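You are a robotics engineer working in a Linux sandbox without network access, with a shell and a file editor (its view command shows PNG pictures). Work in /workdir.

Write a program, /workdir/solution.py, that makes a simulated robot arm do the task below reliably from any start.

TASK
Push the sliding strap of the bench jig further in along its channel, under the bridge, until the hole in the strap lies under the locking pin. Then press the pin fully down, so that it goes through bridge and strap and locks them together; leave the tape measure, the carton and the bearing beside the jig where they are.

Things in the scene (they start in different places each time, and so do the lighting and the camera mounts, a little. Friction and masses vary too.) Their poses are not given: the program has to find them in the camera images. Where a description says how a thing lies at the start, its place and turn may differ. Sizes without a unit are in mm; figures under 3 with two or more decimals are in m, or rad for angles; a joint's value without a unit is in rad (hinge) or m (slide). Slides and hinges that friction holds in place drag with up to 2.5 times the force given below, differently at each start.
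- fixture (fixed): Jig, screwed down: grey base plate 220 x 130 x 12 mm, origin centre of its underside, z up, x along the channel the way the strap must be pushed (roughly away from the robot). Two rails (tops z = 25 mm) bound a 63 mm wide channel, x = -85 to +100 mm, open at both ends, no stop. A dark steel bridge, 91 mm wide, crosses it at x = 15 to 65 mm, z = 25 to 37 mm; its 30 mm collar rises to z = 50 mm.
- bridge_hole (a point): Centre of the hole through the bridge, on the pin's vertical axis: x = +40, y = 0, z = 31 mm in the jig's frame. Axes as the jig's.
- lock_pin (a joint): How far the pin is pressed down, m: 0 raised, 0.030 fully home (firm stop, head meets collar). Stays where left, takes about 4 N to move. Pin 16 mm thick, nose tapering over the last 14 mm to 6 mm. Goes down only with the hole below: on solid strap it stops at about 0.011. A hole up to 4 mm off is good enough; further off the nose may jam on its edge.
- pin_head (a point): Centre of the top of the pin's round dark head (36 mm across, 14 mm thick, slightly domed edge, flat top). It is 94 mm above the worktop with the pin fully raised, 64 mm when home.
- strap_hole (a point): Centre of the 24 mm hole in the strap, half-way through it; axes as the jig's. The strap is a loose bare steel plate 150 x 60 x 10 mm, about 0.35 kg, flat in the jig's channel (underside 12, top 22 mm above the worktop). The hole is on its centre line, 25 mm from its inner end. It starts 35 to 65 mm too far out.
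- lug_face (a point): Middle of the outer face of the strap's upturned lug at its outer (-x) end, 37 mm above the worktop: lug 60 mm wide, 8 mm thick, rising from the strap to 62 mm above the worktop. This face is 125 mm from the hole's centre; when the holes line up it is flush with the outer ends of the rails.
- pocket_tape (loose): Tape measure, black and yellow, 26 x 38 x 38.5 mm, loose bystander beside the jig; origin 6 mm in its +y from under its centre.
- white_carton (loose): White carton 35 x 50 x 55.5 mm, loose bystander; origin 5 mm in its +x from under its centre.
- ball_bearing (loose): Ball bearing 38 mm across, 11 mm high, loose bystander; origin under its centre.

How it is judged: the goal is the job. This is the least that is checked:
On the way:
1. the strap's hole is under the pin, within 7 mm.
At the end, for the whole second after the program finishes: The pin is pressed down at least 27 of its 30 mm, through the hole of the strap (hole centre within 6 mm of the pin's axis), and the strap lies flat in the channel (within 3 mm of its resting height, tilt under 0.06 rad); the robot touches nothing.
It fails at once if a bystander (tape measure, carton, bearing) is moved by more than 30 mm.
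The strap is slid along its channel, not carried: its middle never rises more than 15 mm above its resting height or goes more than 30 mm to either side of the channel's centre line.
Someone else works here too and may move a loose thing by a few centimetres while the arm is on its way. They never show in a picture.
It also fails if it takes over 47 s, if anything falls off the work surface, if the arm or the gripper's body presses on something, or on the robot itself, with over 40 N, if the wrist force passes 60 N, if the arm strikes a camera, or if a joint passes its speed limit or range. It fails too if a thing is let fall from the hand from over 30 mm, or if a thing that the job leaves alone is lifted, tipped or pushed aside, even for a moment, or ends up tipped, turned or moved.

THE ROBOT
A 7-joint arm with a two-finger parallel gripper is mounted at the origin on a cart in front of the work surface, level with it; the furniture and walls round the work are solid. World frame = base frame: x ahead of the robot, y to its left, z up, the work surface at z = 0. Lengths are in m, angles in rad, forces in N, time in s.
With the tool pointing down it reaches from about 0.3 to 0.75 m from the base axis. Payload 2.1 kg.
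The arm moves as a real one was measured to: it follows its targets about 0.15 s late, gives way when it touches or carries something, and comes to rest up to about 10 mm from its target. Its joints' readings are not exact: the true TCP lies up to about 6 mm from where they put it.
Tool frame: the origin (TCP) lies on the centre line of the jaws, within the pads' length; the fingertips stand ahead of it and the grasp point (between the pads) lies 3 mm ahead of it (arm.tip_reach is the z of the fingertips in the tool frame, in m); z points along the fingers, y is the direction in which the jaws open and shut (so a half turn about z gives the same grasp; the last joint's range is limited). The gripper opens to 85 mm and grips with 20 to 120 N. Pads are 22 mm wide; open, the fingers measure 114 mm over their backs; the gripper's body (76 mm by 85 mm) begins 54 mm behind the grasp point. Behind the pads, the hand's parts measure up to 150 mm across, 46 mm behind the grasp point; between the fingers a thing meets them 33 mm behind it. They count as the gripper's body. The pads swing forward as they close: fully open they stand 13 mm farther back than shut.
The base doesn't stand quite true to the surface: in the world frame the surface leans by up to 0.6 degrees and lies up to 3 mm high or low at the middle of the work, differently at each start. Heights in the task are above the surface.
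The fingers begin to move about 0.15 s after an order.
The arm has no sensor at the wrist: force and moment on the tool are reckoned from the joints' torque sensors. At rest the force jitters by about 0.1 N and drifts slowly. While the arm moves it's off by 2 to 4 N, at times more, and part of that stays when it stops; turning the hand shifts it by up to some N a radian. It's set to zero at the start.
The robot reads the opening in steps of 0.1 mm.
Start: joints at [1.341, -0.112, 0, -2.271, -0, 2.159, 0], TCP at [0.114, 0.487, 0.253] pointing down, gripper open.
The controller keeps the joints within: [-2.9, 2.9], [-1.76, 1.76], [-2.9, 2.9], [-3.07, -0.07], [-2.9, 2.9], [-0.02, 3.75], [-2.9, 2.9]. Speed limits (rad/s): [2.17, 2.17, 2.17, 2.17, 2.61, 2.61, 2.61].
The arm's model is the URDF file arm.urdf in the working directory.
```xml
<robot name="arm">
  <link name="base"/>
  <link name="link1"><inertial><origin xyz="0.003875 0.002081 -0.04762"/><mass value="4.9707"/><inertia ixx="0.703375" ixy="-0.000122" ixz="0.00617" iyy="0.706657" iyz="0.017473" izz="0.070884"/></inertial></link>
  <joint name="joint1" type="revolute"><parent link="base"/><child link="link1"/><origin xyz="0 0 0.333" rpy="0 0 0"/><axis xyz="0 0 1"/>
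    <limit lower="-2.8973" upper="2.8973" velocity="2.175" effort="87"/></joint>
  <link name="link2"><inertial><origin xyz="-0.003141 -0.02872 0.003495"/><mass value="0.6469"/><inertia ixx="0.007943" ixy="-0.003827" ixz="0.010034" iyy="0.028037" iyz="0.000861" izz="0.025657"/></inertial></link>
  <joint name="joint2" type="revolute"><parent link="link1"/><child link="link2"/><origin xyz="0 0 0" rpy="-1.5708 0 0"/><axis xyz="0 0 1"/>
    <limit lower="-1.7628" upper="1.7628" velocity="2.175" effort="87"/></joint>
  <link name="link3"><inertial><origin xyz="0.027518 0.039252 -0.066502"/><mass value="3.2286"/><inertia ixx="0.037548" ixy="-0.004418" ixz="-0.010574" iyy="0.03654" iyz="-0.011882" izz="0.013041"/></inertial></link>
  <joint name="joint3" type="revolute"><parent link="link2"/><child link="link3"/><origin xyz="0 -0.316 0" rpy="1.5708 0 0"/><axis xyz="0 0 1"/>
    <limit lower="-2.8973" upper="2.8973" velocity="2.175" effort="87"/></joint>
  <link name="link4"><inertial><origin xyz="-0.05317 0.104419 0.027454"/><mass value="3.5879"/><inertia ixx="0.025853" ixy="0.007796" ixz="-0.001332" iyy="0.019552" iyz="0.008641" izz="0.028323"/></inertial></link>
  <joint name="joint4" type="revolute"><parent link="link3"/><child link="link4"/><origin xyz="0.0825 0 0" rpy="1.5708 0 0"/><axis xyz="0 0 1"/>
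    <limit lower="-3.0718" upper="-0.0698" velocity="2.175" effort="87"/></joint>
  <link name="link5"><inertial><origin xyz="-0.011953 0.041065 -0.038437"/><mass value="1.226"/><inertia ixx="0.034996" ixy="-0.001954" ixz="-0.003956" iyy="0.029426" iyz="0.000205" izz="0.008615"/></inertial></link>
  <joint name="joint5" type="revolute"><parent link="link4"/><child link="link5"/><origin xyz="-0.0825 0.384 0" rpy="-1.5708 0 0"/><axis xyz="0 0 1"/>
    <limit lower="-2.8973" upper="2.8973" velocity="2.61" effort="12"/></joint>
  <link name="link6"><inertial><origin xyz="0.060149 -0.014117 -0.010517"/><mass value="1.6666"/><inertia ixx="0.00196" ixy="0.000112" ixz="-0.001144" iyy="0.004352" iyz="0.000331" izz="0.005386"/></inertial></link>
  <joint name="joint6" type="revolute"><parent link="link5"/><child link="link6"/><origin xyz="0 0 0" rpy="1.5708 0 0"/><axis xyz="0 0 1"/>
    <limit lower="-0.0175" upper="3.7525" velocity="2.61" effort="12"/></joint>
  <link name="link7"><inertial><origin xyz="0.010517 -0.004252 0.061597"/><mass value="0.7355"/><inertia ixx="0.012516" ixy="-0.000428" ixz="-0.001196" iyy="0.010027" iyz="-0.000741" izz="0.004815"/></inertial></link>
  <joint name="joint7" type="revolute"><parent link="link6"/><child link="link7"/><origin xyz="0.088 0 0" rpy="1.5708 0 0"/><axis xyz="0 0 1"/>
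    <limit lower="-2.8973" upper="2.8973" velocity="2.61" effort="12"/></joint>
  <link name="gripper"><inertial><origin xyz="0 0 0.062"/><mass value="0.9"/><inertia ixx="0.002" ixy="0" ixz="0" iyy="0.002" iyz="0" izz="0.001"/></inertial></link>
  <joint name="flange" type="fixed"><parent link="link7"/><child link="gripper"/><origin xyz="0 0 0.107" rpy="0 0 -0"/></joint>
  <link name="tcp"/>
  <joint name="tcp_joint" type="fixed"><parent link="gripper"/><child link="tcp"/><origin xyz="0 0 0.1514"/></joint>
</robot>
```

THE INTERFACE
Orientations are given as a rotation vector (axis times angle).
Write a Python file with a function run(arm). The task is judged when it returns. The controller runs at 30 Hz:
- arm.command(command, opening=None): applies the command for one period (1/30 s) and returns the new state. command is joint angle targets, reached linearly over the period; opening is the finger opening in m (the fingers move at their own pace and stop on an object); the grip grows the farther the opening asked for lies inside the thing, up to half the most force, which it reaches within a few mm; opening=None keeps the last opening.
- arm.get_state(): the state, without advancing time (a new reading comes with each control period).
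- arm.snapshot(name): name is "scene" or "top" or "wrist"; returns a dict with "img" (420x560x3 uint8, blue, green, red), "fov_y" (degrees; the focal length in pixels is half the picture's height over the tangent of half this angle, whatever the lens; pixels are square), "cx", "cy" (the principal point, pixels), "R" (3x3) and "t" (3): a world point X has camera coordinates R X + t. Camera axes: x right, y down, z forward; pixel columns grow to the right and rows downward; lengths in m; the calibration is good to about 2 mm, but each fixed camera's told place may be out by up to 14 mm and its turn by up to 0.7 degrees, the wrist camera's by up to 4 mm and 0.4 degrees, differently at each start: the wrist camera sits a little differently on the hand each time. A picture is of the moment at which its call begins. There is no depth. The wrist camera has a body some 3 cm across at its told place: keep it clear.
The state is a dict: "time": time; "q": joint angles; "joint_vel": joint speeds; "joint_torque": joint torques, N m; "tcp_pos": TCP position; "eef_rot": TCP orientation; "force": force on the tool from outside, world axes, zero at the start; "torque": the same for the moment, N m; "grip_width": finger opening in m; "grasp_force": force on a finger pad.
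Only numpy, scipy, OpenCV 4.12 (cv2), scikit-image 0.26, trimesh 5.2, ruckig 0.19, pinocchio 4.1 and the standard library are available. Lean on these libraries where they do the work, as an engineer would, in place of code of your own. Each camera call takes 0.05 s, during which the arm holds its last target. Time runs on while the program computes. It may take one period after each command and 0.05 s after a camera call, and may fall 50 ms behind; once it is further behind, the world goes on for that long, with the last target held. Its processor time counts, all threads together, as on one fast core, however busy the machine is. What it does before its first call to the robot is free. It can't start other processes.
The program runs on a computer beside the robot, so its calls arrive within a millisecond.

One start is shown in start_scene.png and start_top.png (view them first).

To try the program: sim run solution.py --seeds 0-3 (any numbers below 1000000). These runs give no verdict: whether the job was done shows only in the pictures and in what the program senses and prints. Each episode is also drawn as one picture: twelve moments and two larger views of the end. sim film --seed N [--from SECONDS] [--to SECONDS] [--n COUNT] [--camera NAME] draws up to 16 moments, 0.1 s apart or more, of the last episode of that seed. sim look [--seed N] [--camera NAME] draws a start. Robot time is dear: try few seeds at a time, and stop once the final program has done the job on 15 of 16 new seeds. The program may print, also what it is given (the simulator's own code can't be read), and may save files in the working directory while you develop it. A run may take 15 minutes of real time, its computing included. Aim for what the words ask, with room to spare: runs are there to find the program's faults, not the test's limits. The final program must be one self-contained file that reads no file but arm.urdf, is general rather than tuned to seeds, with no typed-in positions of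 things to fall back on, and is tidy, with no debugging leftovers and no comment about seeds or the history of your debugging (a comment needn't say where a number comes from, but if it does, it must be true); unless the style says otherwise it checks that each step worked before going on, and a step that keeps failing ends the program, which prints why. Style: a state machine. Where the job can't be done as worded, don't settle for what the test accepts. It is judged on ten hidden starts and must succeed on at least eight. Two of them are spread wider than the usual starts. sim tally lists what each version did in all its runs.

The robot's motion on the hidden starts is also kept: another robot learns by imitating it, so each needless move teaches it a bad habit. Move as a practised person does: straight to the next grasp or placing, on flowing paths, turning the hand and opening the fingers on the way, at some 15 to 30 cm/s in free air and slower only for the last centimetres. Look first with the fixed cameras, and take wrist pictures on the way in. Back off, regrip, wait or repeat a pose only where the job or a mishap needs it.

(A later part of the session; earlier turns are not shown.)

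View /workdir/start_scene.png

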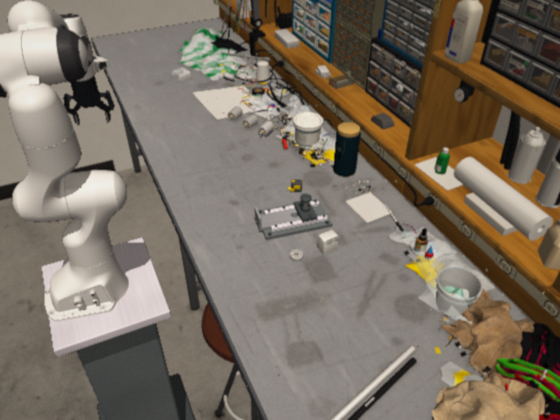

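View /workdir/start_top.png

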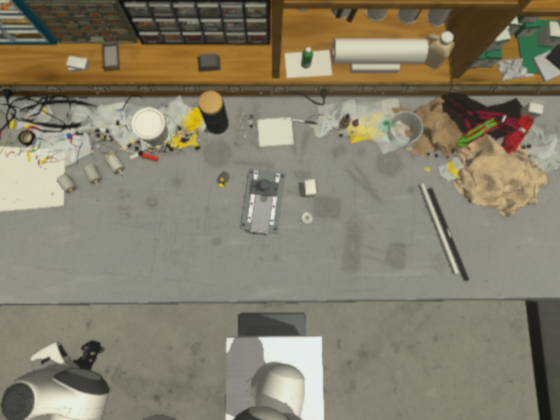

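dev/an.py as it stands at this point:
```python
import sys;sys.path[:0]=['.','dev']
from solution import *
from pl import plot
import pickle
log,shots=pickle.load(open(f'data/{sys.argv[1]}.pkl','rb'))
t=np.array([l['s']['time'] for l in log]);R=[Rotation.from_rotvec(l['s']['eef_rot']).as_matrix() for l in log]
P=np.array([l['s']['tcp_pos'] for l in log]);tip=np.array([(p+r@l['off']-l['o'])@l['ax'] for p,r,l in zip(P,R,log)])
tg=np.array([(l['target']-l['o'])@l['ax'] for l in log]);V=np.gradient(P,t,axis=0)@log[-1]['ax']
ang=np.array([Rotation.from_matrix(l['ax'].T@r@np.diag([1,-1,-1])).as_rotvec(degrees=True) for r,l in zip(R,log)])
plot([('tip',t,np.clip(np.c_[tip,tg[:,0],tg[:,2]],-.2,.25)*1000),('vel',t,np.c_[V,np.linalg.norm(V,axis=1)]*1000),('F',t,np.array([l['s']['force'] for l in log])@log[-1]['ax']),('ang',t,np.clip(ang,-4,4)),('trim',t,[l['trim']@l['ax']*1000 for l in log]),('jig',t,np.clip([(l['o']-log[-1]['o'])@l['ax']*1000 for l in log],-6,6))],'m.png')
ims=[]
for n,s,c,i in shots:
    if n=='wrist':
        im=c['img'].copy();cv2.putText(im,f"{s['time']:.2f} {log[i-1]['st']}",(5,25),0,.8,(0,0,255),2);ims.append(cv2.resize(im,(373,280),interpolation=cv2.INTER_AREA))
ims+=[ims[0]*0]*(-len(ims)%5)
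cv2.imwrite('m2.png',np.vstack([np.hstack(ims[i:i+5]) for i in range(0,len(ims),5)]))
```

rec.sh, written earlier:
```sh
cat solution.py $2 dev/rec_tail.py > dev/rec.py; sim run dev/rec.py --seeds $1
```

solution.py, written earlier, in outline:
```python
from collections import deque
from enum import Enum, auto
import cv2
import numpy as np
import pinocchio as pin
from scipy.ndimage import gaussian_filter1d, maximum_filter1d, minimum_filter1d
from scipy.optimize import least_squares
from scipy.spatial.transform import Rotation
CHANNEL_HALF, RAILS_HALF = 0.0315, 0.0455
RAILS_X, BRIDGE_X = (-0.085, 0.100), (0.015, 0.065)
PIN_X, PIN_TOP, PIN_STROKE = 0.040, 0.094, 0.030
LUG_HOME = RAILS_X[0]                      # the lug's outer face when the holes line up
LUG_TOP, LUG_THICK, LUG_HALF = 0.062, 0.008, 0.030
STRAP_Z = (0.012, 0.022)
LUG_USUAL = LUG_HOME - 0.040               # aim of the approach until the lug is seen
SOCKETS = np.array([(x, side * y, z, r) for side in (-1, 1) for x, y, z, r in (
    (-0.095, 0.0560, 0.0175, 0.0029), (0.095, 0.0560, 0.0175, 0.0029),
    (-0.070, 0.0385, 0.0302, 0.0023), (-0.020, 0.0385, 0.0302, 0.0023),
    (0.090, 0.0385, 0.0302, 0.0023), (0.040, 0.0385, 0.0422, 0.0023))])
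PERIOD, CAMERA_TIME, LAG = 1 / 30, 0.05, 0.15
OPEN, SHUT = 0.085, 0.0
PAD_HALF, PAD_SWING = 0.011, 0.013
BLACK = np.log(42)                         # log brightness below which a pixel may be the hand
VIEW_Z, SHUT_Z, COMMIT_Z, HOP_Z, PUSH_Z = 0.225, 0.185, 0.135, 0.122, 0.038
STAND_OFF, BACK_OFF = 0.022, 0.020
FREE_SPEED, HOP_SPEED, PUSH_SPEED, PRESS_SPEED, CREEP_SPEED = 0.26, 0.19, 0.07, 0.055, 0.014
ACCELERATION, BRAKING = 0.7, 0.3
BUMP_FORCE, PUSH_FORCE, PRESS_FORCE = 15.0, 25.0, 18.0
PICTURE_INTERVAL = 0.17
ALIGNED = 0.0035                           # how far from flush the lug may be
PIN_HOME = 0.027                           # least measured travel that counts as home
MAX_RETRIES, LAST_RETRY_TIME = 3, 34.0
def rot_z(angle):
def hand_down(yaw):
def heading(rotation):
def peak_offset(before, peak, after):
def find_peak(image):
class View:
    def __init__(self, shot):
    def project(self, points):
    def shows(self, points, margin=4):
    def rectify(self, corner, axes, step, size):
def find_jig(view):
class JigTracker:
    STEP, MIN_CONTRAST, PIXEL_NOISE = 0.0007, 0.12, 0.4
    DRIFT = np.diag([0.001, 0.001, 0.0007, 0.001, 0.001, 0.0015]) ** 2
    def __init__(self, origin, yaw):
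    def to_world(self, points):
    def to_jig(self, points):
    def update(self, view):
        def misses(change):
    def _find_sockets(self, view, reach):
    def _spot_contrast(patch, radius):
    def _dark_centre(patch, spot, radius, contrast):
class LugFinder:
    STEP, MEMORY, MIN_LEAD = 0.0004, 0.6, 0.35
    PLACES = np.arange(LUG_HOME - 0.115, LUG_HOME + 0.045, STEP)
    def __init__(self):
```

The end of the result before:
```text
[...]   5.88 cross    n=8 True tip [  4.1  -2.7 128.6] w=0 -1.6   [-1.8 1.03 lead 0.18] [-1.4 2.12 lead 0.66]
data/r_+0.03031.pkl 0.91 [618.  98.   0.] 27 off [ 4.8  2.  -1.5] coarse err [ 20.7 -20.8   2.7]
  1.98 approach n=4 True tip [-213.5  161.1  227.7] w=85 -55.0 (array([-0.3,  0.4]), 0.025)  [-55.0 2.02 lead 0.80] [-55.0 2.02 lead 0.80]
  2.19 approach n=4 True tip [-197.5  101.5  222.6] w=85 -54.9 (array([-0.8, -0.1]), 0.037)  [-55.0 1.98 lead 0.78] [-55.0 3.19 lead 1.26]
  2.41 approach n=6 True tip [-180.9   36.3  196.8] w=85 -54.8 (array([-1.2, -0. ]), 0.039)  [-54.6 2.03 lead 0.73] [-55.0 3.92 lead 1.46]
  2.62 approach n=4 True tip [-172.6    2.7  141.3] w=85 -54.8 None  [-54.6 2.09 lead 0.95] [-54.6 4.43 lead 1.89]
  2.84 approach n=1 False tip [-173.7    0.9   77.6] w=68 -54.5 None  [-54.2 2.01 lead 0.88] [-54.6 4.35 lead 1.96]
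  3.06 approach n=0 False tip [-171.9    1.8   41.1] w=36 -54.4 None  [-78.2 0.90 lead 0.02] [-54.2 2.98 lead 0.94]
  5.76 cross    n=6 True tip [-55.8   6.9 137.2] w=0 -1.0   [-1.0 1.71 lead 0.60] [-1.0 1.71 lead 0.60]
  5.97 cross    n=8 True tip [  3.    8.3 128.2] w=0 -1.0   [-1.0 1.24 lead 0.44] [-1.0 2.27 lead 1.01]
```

```bash
cd /workdir; bash rec.sh 2-7; python dev/lug.py 6 v
```

View /workdir/m.png

```text
seed 2: ran (10.17 s)
  peaks (forces smoothed over 0.04 s; joint_speed as a share of its limit): {'wrist_N': 24.89, 'joint_speed': 0.45}
  printed:
      3.7 s: at the lug, which is -46.5 mm from flush
      6.7 s: strap in place, +0.1 mm from flush
      8.1 s: pin home, pressed 28.0 mm
      8.9 s: strap locked
    r_+0.03475
seed 3: ran (10.12 s)
  peaks (forces smoothed over 0.04 s; joint_speed as a share of its limit): {'wrist_N': 22.99, 'joint_speed': 0.38}
  printed:
      3.5 s: at the lug, which is -61.4 mm from flush
      6.7 s: strap in place, +0.3 mm from flush
      8.1 s: pin home, pressed 28.1 mm
      8.8 s: strap locked
    r_+0.01508
seed 4: ran (9.13 s)
  peaks (forces smoothed over 0.04 s; joint_speed as a share of its limit): {'wrist_N': 20.43, 'joint_speed': 0.37}
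  printed:
      3.0 s: at the lug, which is -47.3 mm from flush
      5.9 s: strap in place, +0.2 mm from flush
      7.2 s: pin home, pressed 28.3 mm
      7.8 s: strap locked
    r_+0.02905
seed 5: ran (8.93 s)
  peaks (forces smoothed over 0.04 s; joint_speed as a share of its limit): {'wrist_N': 20.07, 'joint_speed': 0.34}
  printed:
      2.7 s: at the lug, which is -63.9 mm from flush
      5.8 s: strap in place, -0.5 mm from flush
      7.0 s: pin home, pressed 27.8 mm
      7.6 s: strap locked
    r_+0.02484
seed 6: ran (9.57 s, 0.05 s of it while the program computed)
  peaks (forces smoothed over 0.04 s; joint_speed as a share of its limit): {'wrist_N': 21.75, 'joint_speed': 0.4}
  printed:
      3.4 s: at the lug, which is -34.5 mm from flush
      6.2 s: strap in place, -0.5 mm from flush
      7.5 s: pin home, pressed 27.5 mm
      8.3 s: strap locked
    r_-0.01260
seed 7: ran (9.32 s, 0.05 s of it while the program computed)
  peaks (forces smoothed over 0.04 s; joint_speed as a share of its limit): {'wrist_N': 23.87, 'joint_speed': 0.37}
  printed:
      2.8 s: at the lug, which is -56.1 mm from flush
      5.8 s: strap in place, +0.4 mm from flush
      7.3 s: pin home, pressed 27.9 mm
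      8.0 s: strap locked
    r_-0.00349
seed 2 drawn, picture: /workdir/pics/film_11_2.png
seed 3 drawn, picture: /workdir/pics/film_11_3.png
seed 4 drawn, picture: /workdir/pics/film_11_4.png
seed 5 drawn, picture: /workdir/pics/film_11_5.png
seed 6 drawn, picture: /workdir/pics/film_11_6.png
seed 7 drawn, picture: /workdir/pics/film_11_7.png
6 run
data/r_+0.02905.pkl 0.92 [546.2   7.   -0. ] -24 off [ 2.1 -0.7  1.6] coarse err [16.7 -7.8  2. ]
  2.20 approach n=4 True tip [-216.9   11.8  201.9] w=85 -46.2 None  [-46.2 1.93 lead 0.69] [-46.2 1.93 lead 0.69]
  2.42 approach n=4 True tip [-186.    -1.3  155. ] w=85 -46.2 None  [-46.2 1.96 lead 0.73] [-46.2 3.11 lead 1.34]
  2.63 approach n=1 False tip [-172.9   -3.2  101.6] w=63 -47.3 None  [-47.4 1.92 lead 0.80] [-47.4 3.44 lead 1.38]
  5.48 cross    n=6 True tip [-71.6  -1.3 135. ] w=0 0.3   [0.2 2.10 lead 0.88] [0.2 2.10 lead 0.88]
  5.70 cross    n=6 True tip [-27.   -0.9 126.5] w=0 0.2   [-0.2 1.27 lead 0.21] [0.2 2.49 lead 0.87]
  5.92 cross    n=8 True tip [ 15.6   1.4 121. ] w=0 0.2   [0.2 1.49 lead 0.52] [0.2 2.99 lead 1.52]
data/r_+0.02484.pkl 0.93 [531.5 132.8   0. ] -12 off [-0.  -1.7  0.1] coarse err [5.2 1.8 0.3]
  1.80 approach n=4 True tip [-208.9   19.2  213.3] w=85 -63.1 (array([ 0.1, -1.2]), 0.02)  [-63.0 1.92 lead 0.46] [-63.0 1.92 lead 0.46]
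  2.02 approach n=4 True tip [-183.1   -2.4  171.9] w=85 -63.1 None  [-63.0 1.98 lead 0.59] [-63.0 3.14 lead 0.95]
  2.23 approach n=1 False tip [-180.7   -5.8  114. ] w=73 -63.9 None  [-64.2 2.10 lead 0.74] [-63.8 3.59 lead 1.34]
  5.32 cross    n=5 True tip [-72.8  -0.9 135.4] w=0 0.2   [0.2 2.16 lead 0.76] [0.2 2.16 lead 0.76]
  5.53 cross    n=6 True tip [-28.5  -1.4 127.7] w=0 0.1   [-0.2 1.26 lead 0.24] [0.2 2.53 lead 0.73]
  5.75 cross    n=6 True tip [ 13.9   1.  121.6] w=0 -0.5   [-1.0 1.31 lead 0.36] [-0.6 2.58 lead 1.16]
data/r_+0.01508.pkl 0.93 [587.3 -23.9   0. ] 3 off [ 2.7 -0.8 -3.2] coarse err [5.8 7.2 1.6]
  2.32 approach n=5 True tip [-215.5   89.9  228.6] w=85 None   [-62.2 1.35 lead 0.18] [-62.2 1.35 lead 0.18]
  2.53 approach n=6 True tip [-188.1   42.1  214.4] w=85 -61.7 (array([-0.4, -0.4]), 0.029)  [-61.8 1.40 lead 0.39] [-61.8 2.20 lead 0.53]
  2.75 approach n=6 True tip [-167.4    9.5  174.8] w=85 -61.5 (array([-0.7,  0. ]), 0.03)  [-61.4 1.55 lead 0.54] [-61.4 2.84 lead 0.93]
  2.97 approach n=3 True tip [-171.3   -3.   114.9] w=73 -61.4 None  [-61.4 1.55 lead 0.61] [-61.4 3.26 lead 1.17]
  6.27 cross    n=5 True tip [-67.5   2.3 135.9] w=0 0.8   [1.0 1.79 lead 0.77] [1.0 1.79 lead 0.77]
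  6.48 cross    n=6 True tip [-22.4   4.4 124.9] w=0 0.7   [0.6 1.15 lead 0.19] [0.6 2.22 lead 0.68]
  6.70 cross    n=7 True tip [ 18.7   3.2 119.3] w=0 0.3   [0.2 1.39 lead 0.54] [0.2 2.53 lead 0.86]
data/r_+0.03475.pkl 0.89 [ 684.8 -101.7   -0. ] -24 off [ 5.8 -1.2 -1.1] coarse err [-6.3 -8.1  0.7]
  2.47 approach n=4 True tip [-272.3   70.4  225. ] w=85 None   [-46.2 1.61 lead 0.29] [-46.2 1.61 lead 0.29]
  2.68 approach n=5 True tip [-220.8   46.2  219.8] w=85 -48.1 None  [-48.2 1.72 lead 0.18] [-48.2 2.59 lead 0.52]
  2.90 approach n=6 True tip [-177.5   17.9  194.2] w=85 -47.8 None  [-47.4 1.68 lead 0.41] [-47.8 3.18 lead 0.90]
  3.12 approach n=5 True tip [-160.     3.7  142.6] w=85 -46.5 None  [-46.6 1.79 lead 0.63] [-46.6 3.66 lead 1.20]
  3.33 approach n=1 False tip [-164.3    3.    89.6] w=59 -46.5 None  [-46.6 1.72 lead 0.48] [-46.6 3.92 lead 1.26]
  6.23 cross    n=6 True tip [-69.2  -1.  133.2] w=0 0.4   [0.6 1.91 lead 0.80] [0.6 1.91 lead 0.80]
  6.45 cross    n=6 True tip [-23.3   0.6 123.4] w=0 -0.1   [-0.2 1.66 lead 0.27] [-0.2 2.76 lead 1.25]
  6.67 cross    n=9 True tip [ 17.7   1.8 120.1] w=0 0.1   [0.2 1.54 lead 0.52] [0.2 3.15 lead 1.25]
data/r_-0.00349.pkl 0.93 [620.8 219.6   0. ] -15 off [ 3.1  0.4 -2.5] coarse err [ 4.2 -4.9  6.2]
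  1.80 approach n=4 True tip [-229.3    9.7  214. ] w=85 None   [-56.2 1.46 lead 0.09] [-56.2 1.46 lead 0.09]
  2.02 approach n=5 True tip [-184.3    0.9  178.6] w=85 -55.9 None  [-55.8 1.74 lead 0.45] [-55.8 2.62 lead 0.53]
  2.23 approach n=4 True tip [-163.3   -1.1  128.5] w=84 -55.7 None  [-55.4 1.67 lead 0.45] [-55.8 3.23 lead 1.10]
  2.45 approach n=0 False tip [-169.3    3.6   79.7] w=54 -56.1 None  [-56.6 1.63 lead 0.58] [-56.2 3.43 lead 1.21]
  5.33 cross    n=4 True tip [-72.7  -5.7 133. ] w=0 0.7   [0.6 1.97 lead 0.82] [0.6 1.97 lead 0.82]
  5.55 cross    n=6 True tip [-28.7  -3.6 126. ] w=0 0.6   [0.6 1.20 lead 0.09] [0.6 2.39 lead 0.63]
  5.77 cross    n=8 True tip [ 13.1  -0.  121.7] w=0 0.4   [0.2 1.50 lead 0.54] [0.2 2.80 lead 1.20]
data/r_-0.01260.pkl 0.9 [620.3  10.7   0. ] -6 off [ 3.2 -1.8 -4.5] coarse err [6.9 1.3 6.6]
  2.42 approach n=6 True tip [-212.2   36.7  214.1] w=85 -34.5 None  [-34.6 2.08 lead 0.85] [-34.6 2.08 lead 0.85]
  2.63 approach n=6 True tip [-179.3    6.4  177.9] w=85 -34.5 None  [-34.6 2.15 lead 0.88] [-34.6 3.41 lead 1.66]
  2.85 approach n=3 True tip [-161.6   -4.3  124.2] w=73 -34.5 None  [-34.6 2.09 lead 0.97] [-34.6 4.13 lead 1.99]
  5.72 cross    n=6 True tip [-73.4   2.1 135.2] w=0 -0.2   [-0.2 2.18 lead 0.94] [-0.2 2.18 lead 0.94]
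  5.93 cross    n=6 True tip [-28.4   2.2 125.6] w=0 -0.3   [-1.0 1.29 lead 0.25] [-0.2 2.54 lead 1.05]
  6.15 cross    n=8 True tip [ 14.4   2.4 120.8] w=0 -0.5   [-0.6 1.58 lead 0.69] [-0.6 3.04 lead 1.64]
```

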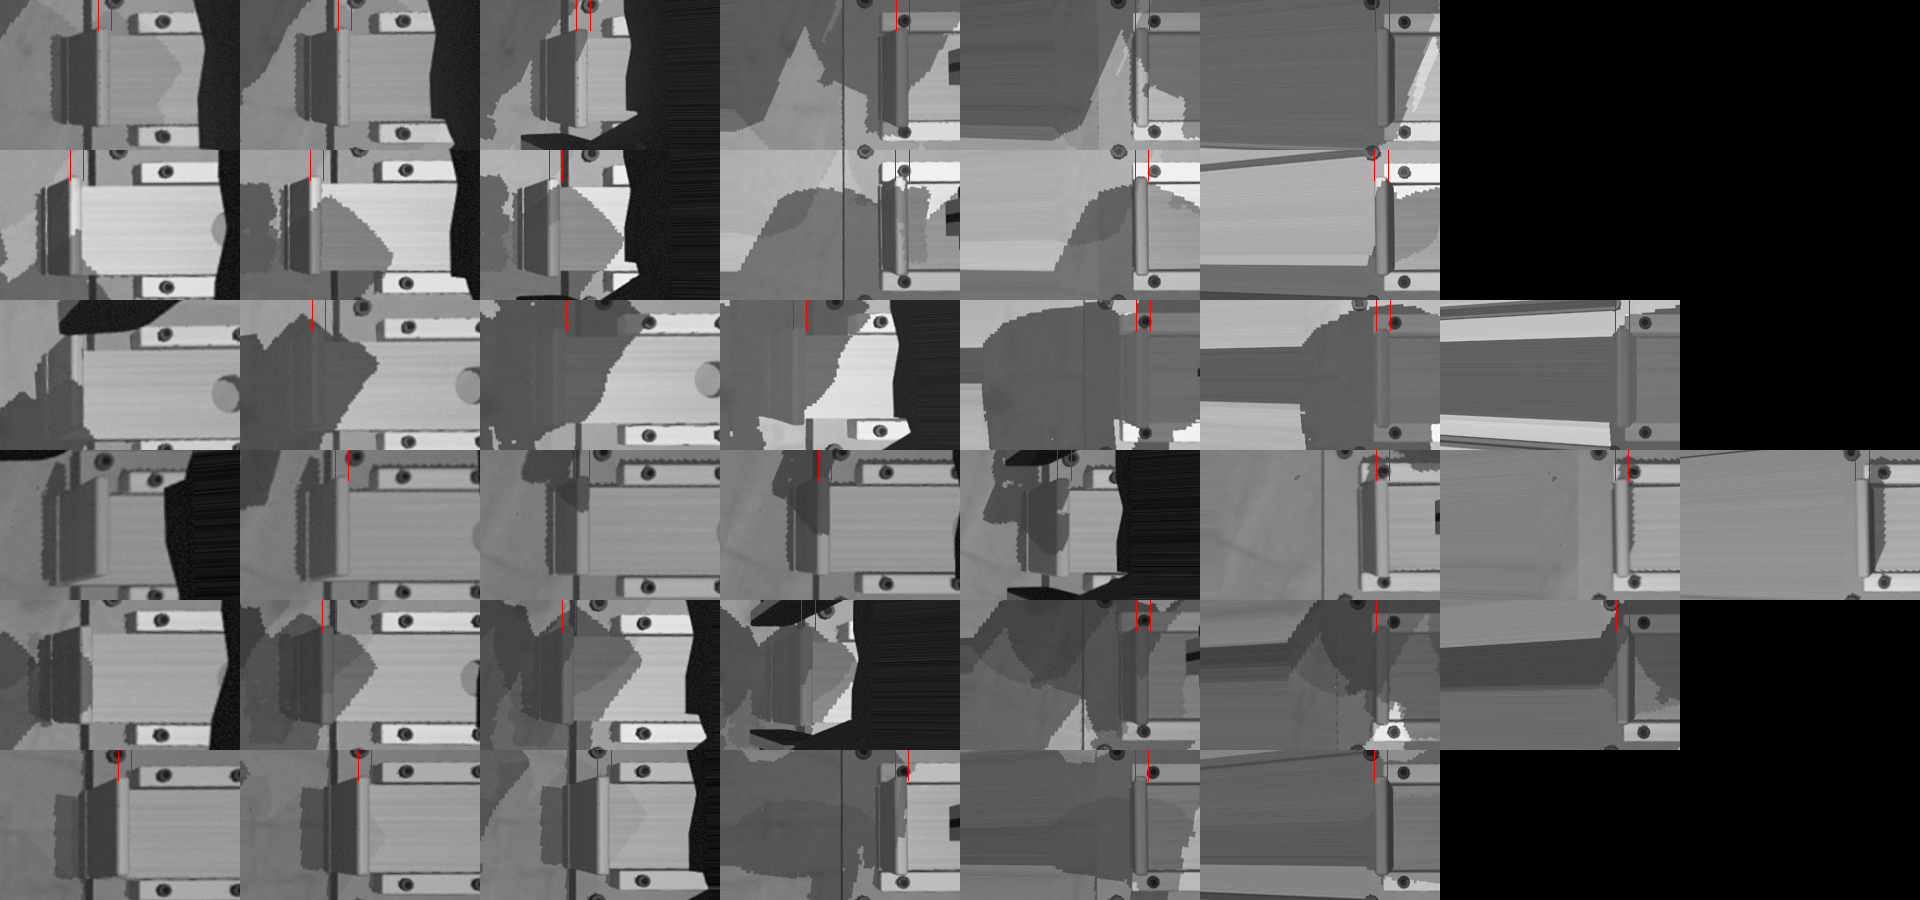

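```bash
cd /workdir; cat > dev/pr.py <<'E'
import sys;sys.path[:0]=['.','dev']
from solution import *
import pickle,glob,os
np.set_printoptions(precision=1,suppress=True,linewidth=220)
for f in sorted(glob.glob('data/r_*'),key=os.path.getmtime)[-int(sys.argv[1]):]:
    log,shots=pickle.load(open(f,'rb'))
    R=[Rotation.from_rotvec(l['s']['eef_rot']).as_matrix() for l in log]
    tip=np.array([(l['s']['tcp_pos']+r@l['off']-l['o'])@l['ax'] for r,l in zip(R,log)])*1000
    st=np.array([l['st'] for l in log]);F=np.array([l['s']['force'] for l in log]);w=np.array([l['s']['grip_width'] for l in log])*1000
    i=np.where(st=='press')[0];i=np.r_[i[0]-3:i[-1]+3];print(f)
    if len(sys.argv)>2:print(' z',tip[i,2][:16],tip[i,2][-8:]);print(' F',F[i,2][:16],F[i,2][-8:])
    c=(st=='cross');low=c&(tip[:,2]>42)&(tip[:,2]<66);ap=(st=='approach')&(tip[:,2]<66)&(tip[:,2]>50)
    print('  rise clearance %.1f'%(-96-tip[low,0].max()),'descent clearance %.1f'%(log[np.where(ap)[0][-1]]['lug']*1000-11-tip[ap,0].max()),'w at z66 %.0f'%w[ap][0],'w at push %.0f'%w[st=='push'][0],'min z %.1f'%tip[:,2].min(),'push y',np.r_[tip[st=='push',1].min(),tip[st=='push',1].max()],'pin xy',tip[i[8],:2],tip[i[-3],:2],'z at x=11: %.0f'%tip[c&(tip[:,0]>11),2][0],'end',tip[-1],'maxF approach %.1f push %.1f'%tuple(np.linalg.norm(F[st==k],axis=1).max() for k in('approach','push')))
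E
python dev/pr.py 6 v; python dev/an.py r_+0.03475
```

View /workdir/m.png

```text
data/r_+0.02905.pkl
 z [114.1 111.3 108.1  99.9  97.   94.8  93.   91.8  91.7  91.6  91.6  91.5  91.5  91.2  90.7  90. ] [69.8 67.9 66.1 65.3 65.4 65.4 65.7 65.7]
 F [-0.2  0.  -0.3  0.6  1.1  1.   1.9  9.1  9.1  8.5  8.4 10.2 10.8 11.  10.9 11.4] [ 9.2  9.6  9.6 20.5 19.8 18.6 21.7 21. ]
  rise clearance 10.0 descent clearance 24.3 w at z66 30 w at push 0 min z 33.0 push y [-0.   1.7] pin xy [36.9  0.5] [36.6  0.7] z at x=11: 121 end [46.8  2.9 95.4] maxF approach 6.5 push 6.8
data/r_+0.02484.pkl
 z [114.7 111.9 108.7 100.2  97.2  95.1  94.1  93.7  93.7  93.6  93.6  93.4  92.9  92.4  91.6  90.5] [70.8 68.9 67.  65.6 65.8 65.8 66.2 66.2]
 F [ 1.7  1.6  1.8  0.1 -0.6  6.5  7.7  7.5  7.4  7.6  8.5  8.7  8.8  9.1  9.3  9.2] [ 9.   9.6  8.4 42.1 20.3 20.8 18.4 19.2]
  rise clearance 10.5 descent clearance 21.2 w at z66 30 w at push 0 min z 33.0 push y [-0.1  2.6] pin xy [37.  -0.1] [36.8  0.3] z at x=11: 121 end [46.4  3.6 95.5] maxF approach 5.2 push 3.8
data/r_+0.01508.pkl
 z [111.2 108.1 104.7  96.9  94.5  93.   92.5  92.5  92.5  92.4  92.4  92.3  92.   91.6  91.   90.1] [65.9 65.8 65.8 65.8 65.8 65.7 65.8 65.8]
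 F [-0.8 -0.8 -1.1 -1.  -1.5  5.9  6.2  1.   4.3  5.7  6.4  7.6  7.5  7.8  8.   7.8] [15.6 15.9 16.4 17.2 18.  18.7 21.1 20.9]
  rise clearance 8.9 descent clearance 20.0 w at z66 30 w at push 0 min z 32.9 push y [-2.4 -0.6] pin xy [38.2  1.8] [38.2  2.2] z at x=11: 120 end [48.1 -0.  94.9] maxF approach 4.3 push 6.6
data/r_+0.03475.pkl
 z [114.3 111.3 108.  104.3 100.6  97.1  94.1  92.2  91.5  91.3  91.3  91.2  91.1  90.8  90.2  89.5] [65.4 65.4 65.4 65.3 65.3 65.3 65.9 65.9]
 F [0.3 1.3 1.2 1.2 0.1 0.2 7.2 7.4 7.6 4.7 7.5 8.7 9.1 9.1 9.  9.6] [16.6 17.6 18.6 19.6 20.6 21.6 23.7 23.6]
  rise clearance 8.5 descent clearance 21.7 w at z66 36 w at push 0 min z 32.4 push y [-0.3  1.6] pin xy [39.5  0.8] [39.1  1. ] z at x=11: 120 end [49.1  2.1 96.6] maxF approach 3.8 push 5.0
data/r_-0.00349.pkl
 z [115.2 112.4 109.  100.1  97.   94.3  92.5  91.5  91.2  91.2  91.1  91.   90.6  90.   89.3  88.3] [66.  65.9 65.9 65.9 65.8 65.8 66.1 66.1]
 F [2.2 1.5 1.7 0.5 0.7 0.4 4.9 5.4 5.6 5.  6.6 6.9 7.1 7.2 7.8 8.1] [17.4 18.6 19.6 20.6 21.5 22.6 24.7 24.8]
  rise clearance 11.3 descent clearance 19.5 w at z66 36 w at push 1 min z 33.7 push y [1.6 3. ] pin xy [38.8  0.8] [38.4  1. ] z at x=11: 122 end [46.6  5.1 97.3] maxF approach 4.7 push 4.6
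data/r_-0.01260.pkl
 z [113.8 110.8 107.5  99.1  96.2  93.8  92.5  92.1  92.1  92.   92.   91.9  91.6  91.2  90.5  89.6] [65.8 65.8 65.8 65.7 65.7 65.7 66.4 66.4]
 F [ 1.8  1.3  0.7 -0.2 -0.8  0.1  5.9  6.1  3.4  4.   6.3  7.1  7.3  7.3  7.3  7.3] [14.5 16.2 17.8 18.7 19.8 20.7 23.2 23. ]
  rise clearance 9.3 descent clearance 22.4 w at z66 25 w at push 0 min z 32.6 push y [-0.1  1.1] pin xy [38.9  1.1] [38.7  1.4] z at x=11: 120 end [48.3  0.4 95.7] maxF approach 5.7 push 4.9
```

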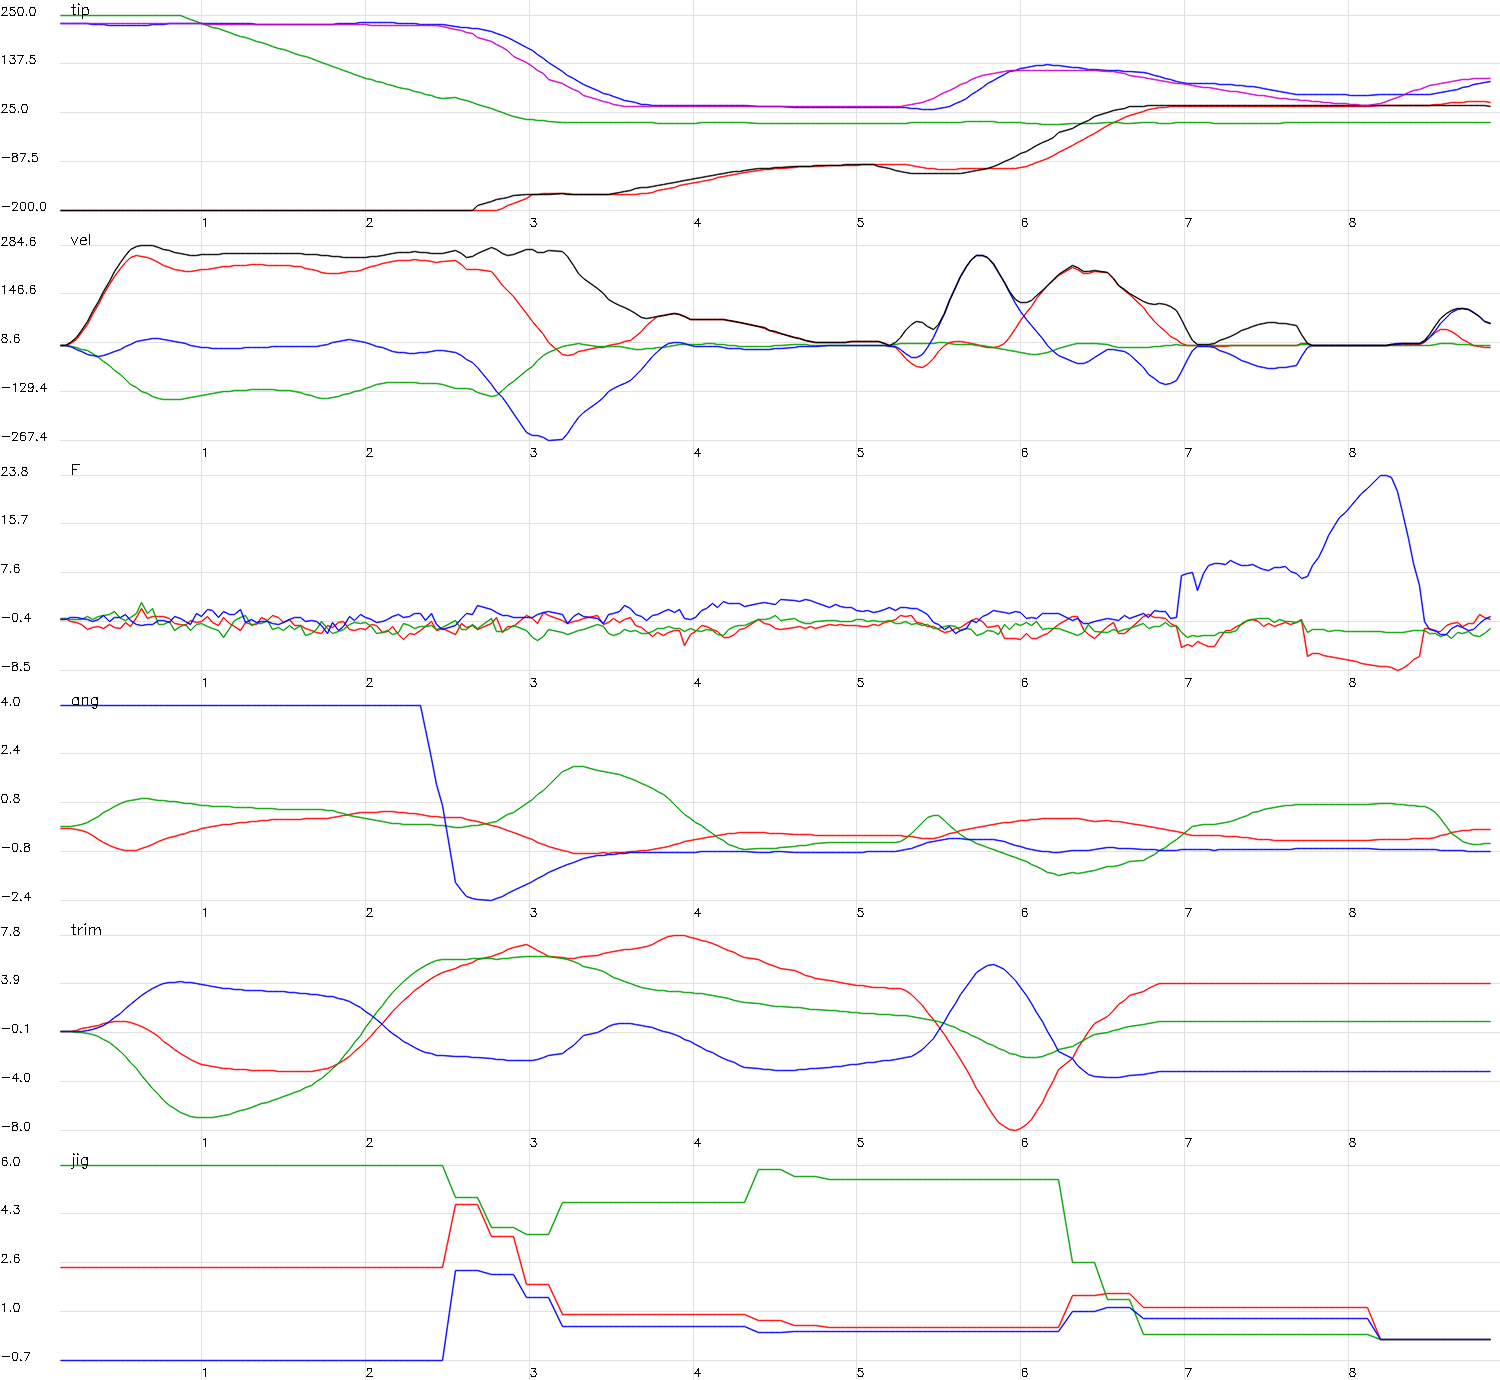

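```bash
cd /workdir; cat > dev/insp.py <<'E'

def HOOK(job):
    import pickle
    rel=job.release
    def release():
        r=rel();h=job.hand;j=job.jig;h.opening=OPEN;out=[]
        p0=h.target.copy();a0=0
        for tip,a in(((.0,0,.10),.0),((.02,0,.085),.7)):
            if a: 
                pass
            p1=j.to_world(tip)
            for i in range(1,70):
                u=min(i/45,1);u=u*u*(3-2*u);R=rot_z(h.yaw)@Rotation.from_rotvec([0,-(a0+(a-a0)*u),0]).as_matrix()@np.diag([1.,-1,-1])
                h._solve(p0+(p1-p0)*u-R@h.tip_offset,R);h.state=job.arm.command(h.q,OPEN)
            p0,a0=p1,a
            for k in range(3):c=job.arm.snapshot('wrist');j.update(View(c))
            out.append((c,j.origin,j.axes))
        pickle.dump(out,open('data/insp.pkl','wb'));return r
    job.release=release
E
bash rec.sh 4 dev/insp.py; cat > dev/insp_v.py <<'E'
import sys;sys.path[:0]=['.','dev']
from solution import *
import pickle
T=[]
for c,o,ax in pickle.load(open('data/insp.pkl','rb')):
    v=View(c);u0=np.int32(v.project(o+ax@[.04,0,.05]))-[100,90];im=c['img'][u0[1]:u0[1]+160,u0[0]:u0[0]+200];im=cv2.resize(np.clip(im*2.2,0,255).astype(np.uint8),None,fx=4.5,fy=4.5,interpolation=cv2.INTER_CUBIC);raw=im.copy()
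    a=np.linspace(0,6.28,60)
    for r,z,col in((.018,.064,(0,0,255)),(.018,.05,(0,255,0)),(.015,.037,(255,0,0))):
        for p in v.project(o+np.c_[.04+r*np.cos(a),r*np.sin(a),a*0+z]@ax.T):cv2.circle(im,np.int32((p-u0+.5)*4.5),1,col,-1)
    for p in v.project(o+SOCKETS[:,:3]@ax.T):cv2.circle(im,np.int32((p-u0+.5)*4.5),2,(0,255,255),-1)
    T.append(np.hstack([raw,im]))
cv2.imwrite('m.png',np.vstack(T))
E
python dev/insp_v.py
```

View /workdir/m.png

```text
seed 4: ran (14.03 s)
  peaks (forces smoothed over 0.04 s; joint_speed as a share of its limit): {'wrist_N': 20.43, 'joint_speed': 0.93}
  printed:
      3.0 s: at the lug, which is -47.3 mm from flush
      5.9 s: strap in place, +0.2 mm from flush
      7.2 s: pin home, pressed 28.3 mm
     12.6 s: strap locked
    r_+0.02905
seed 4 drawn, picture: /workdir/pics/film_12_4.png
1 run
```

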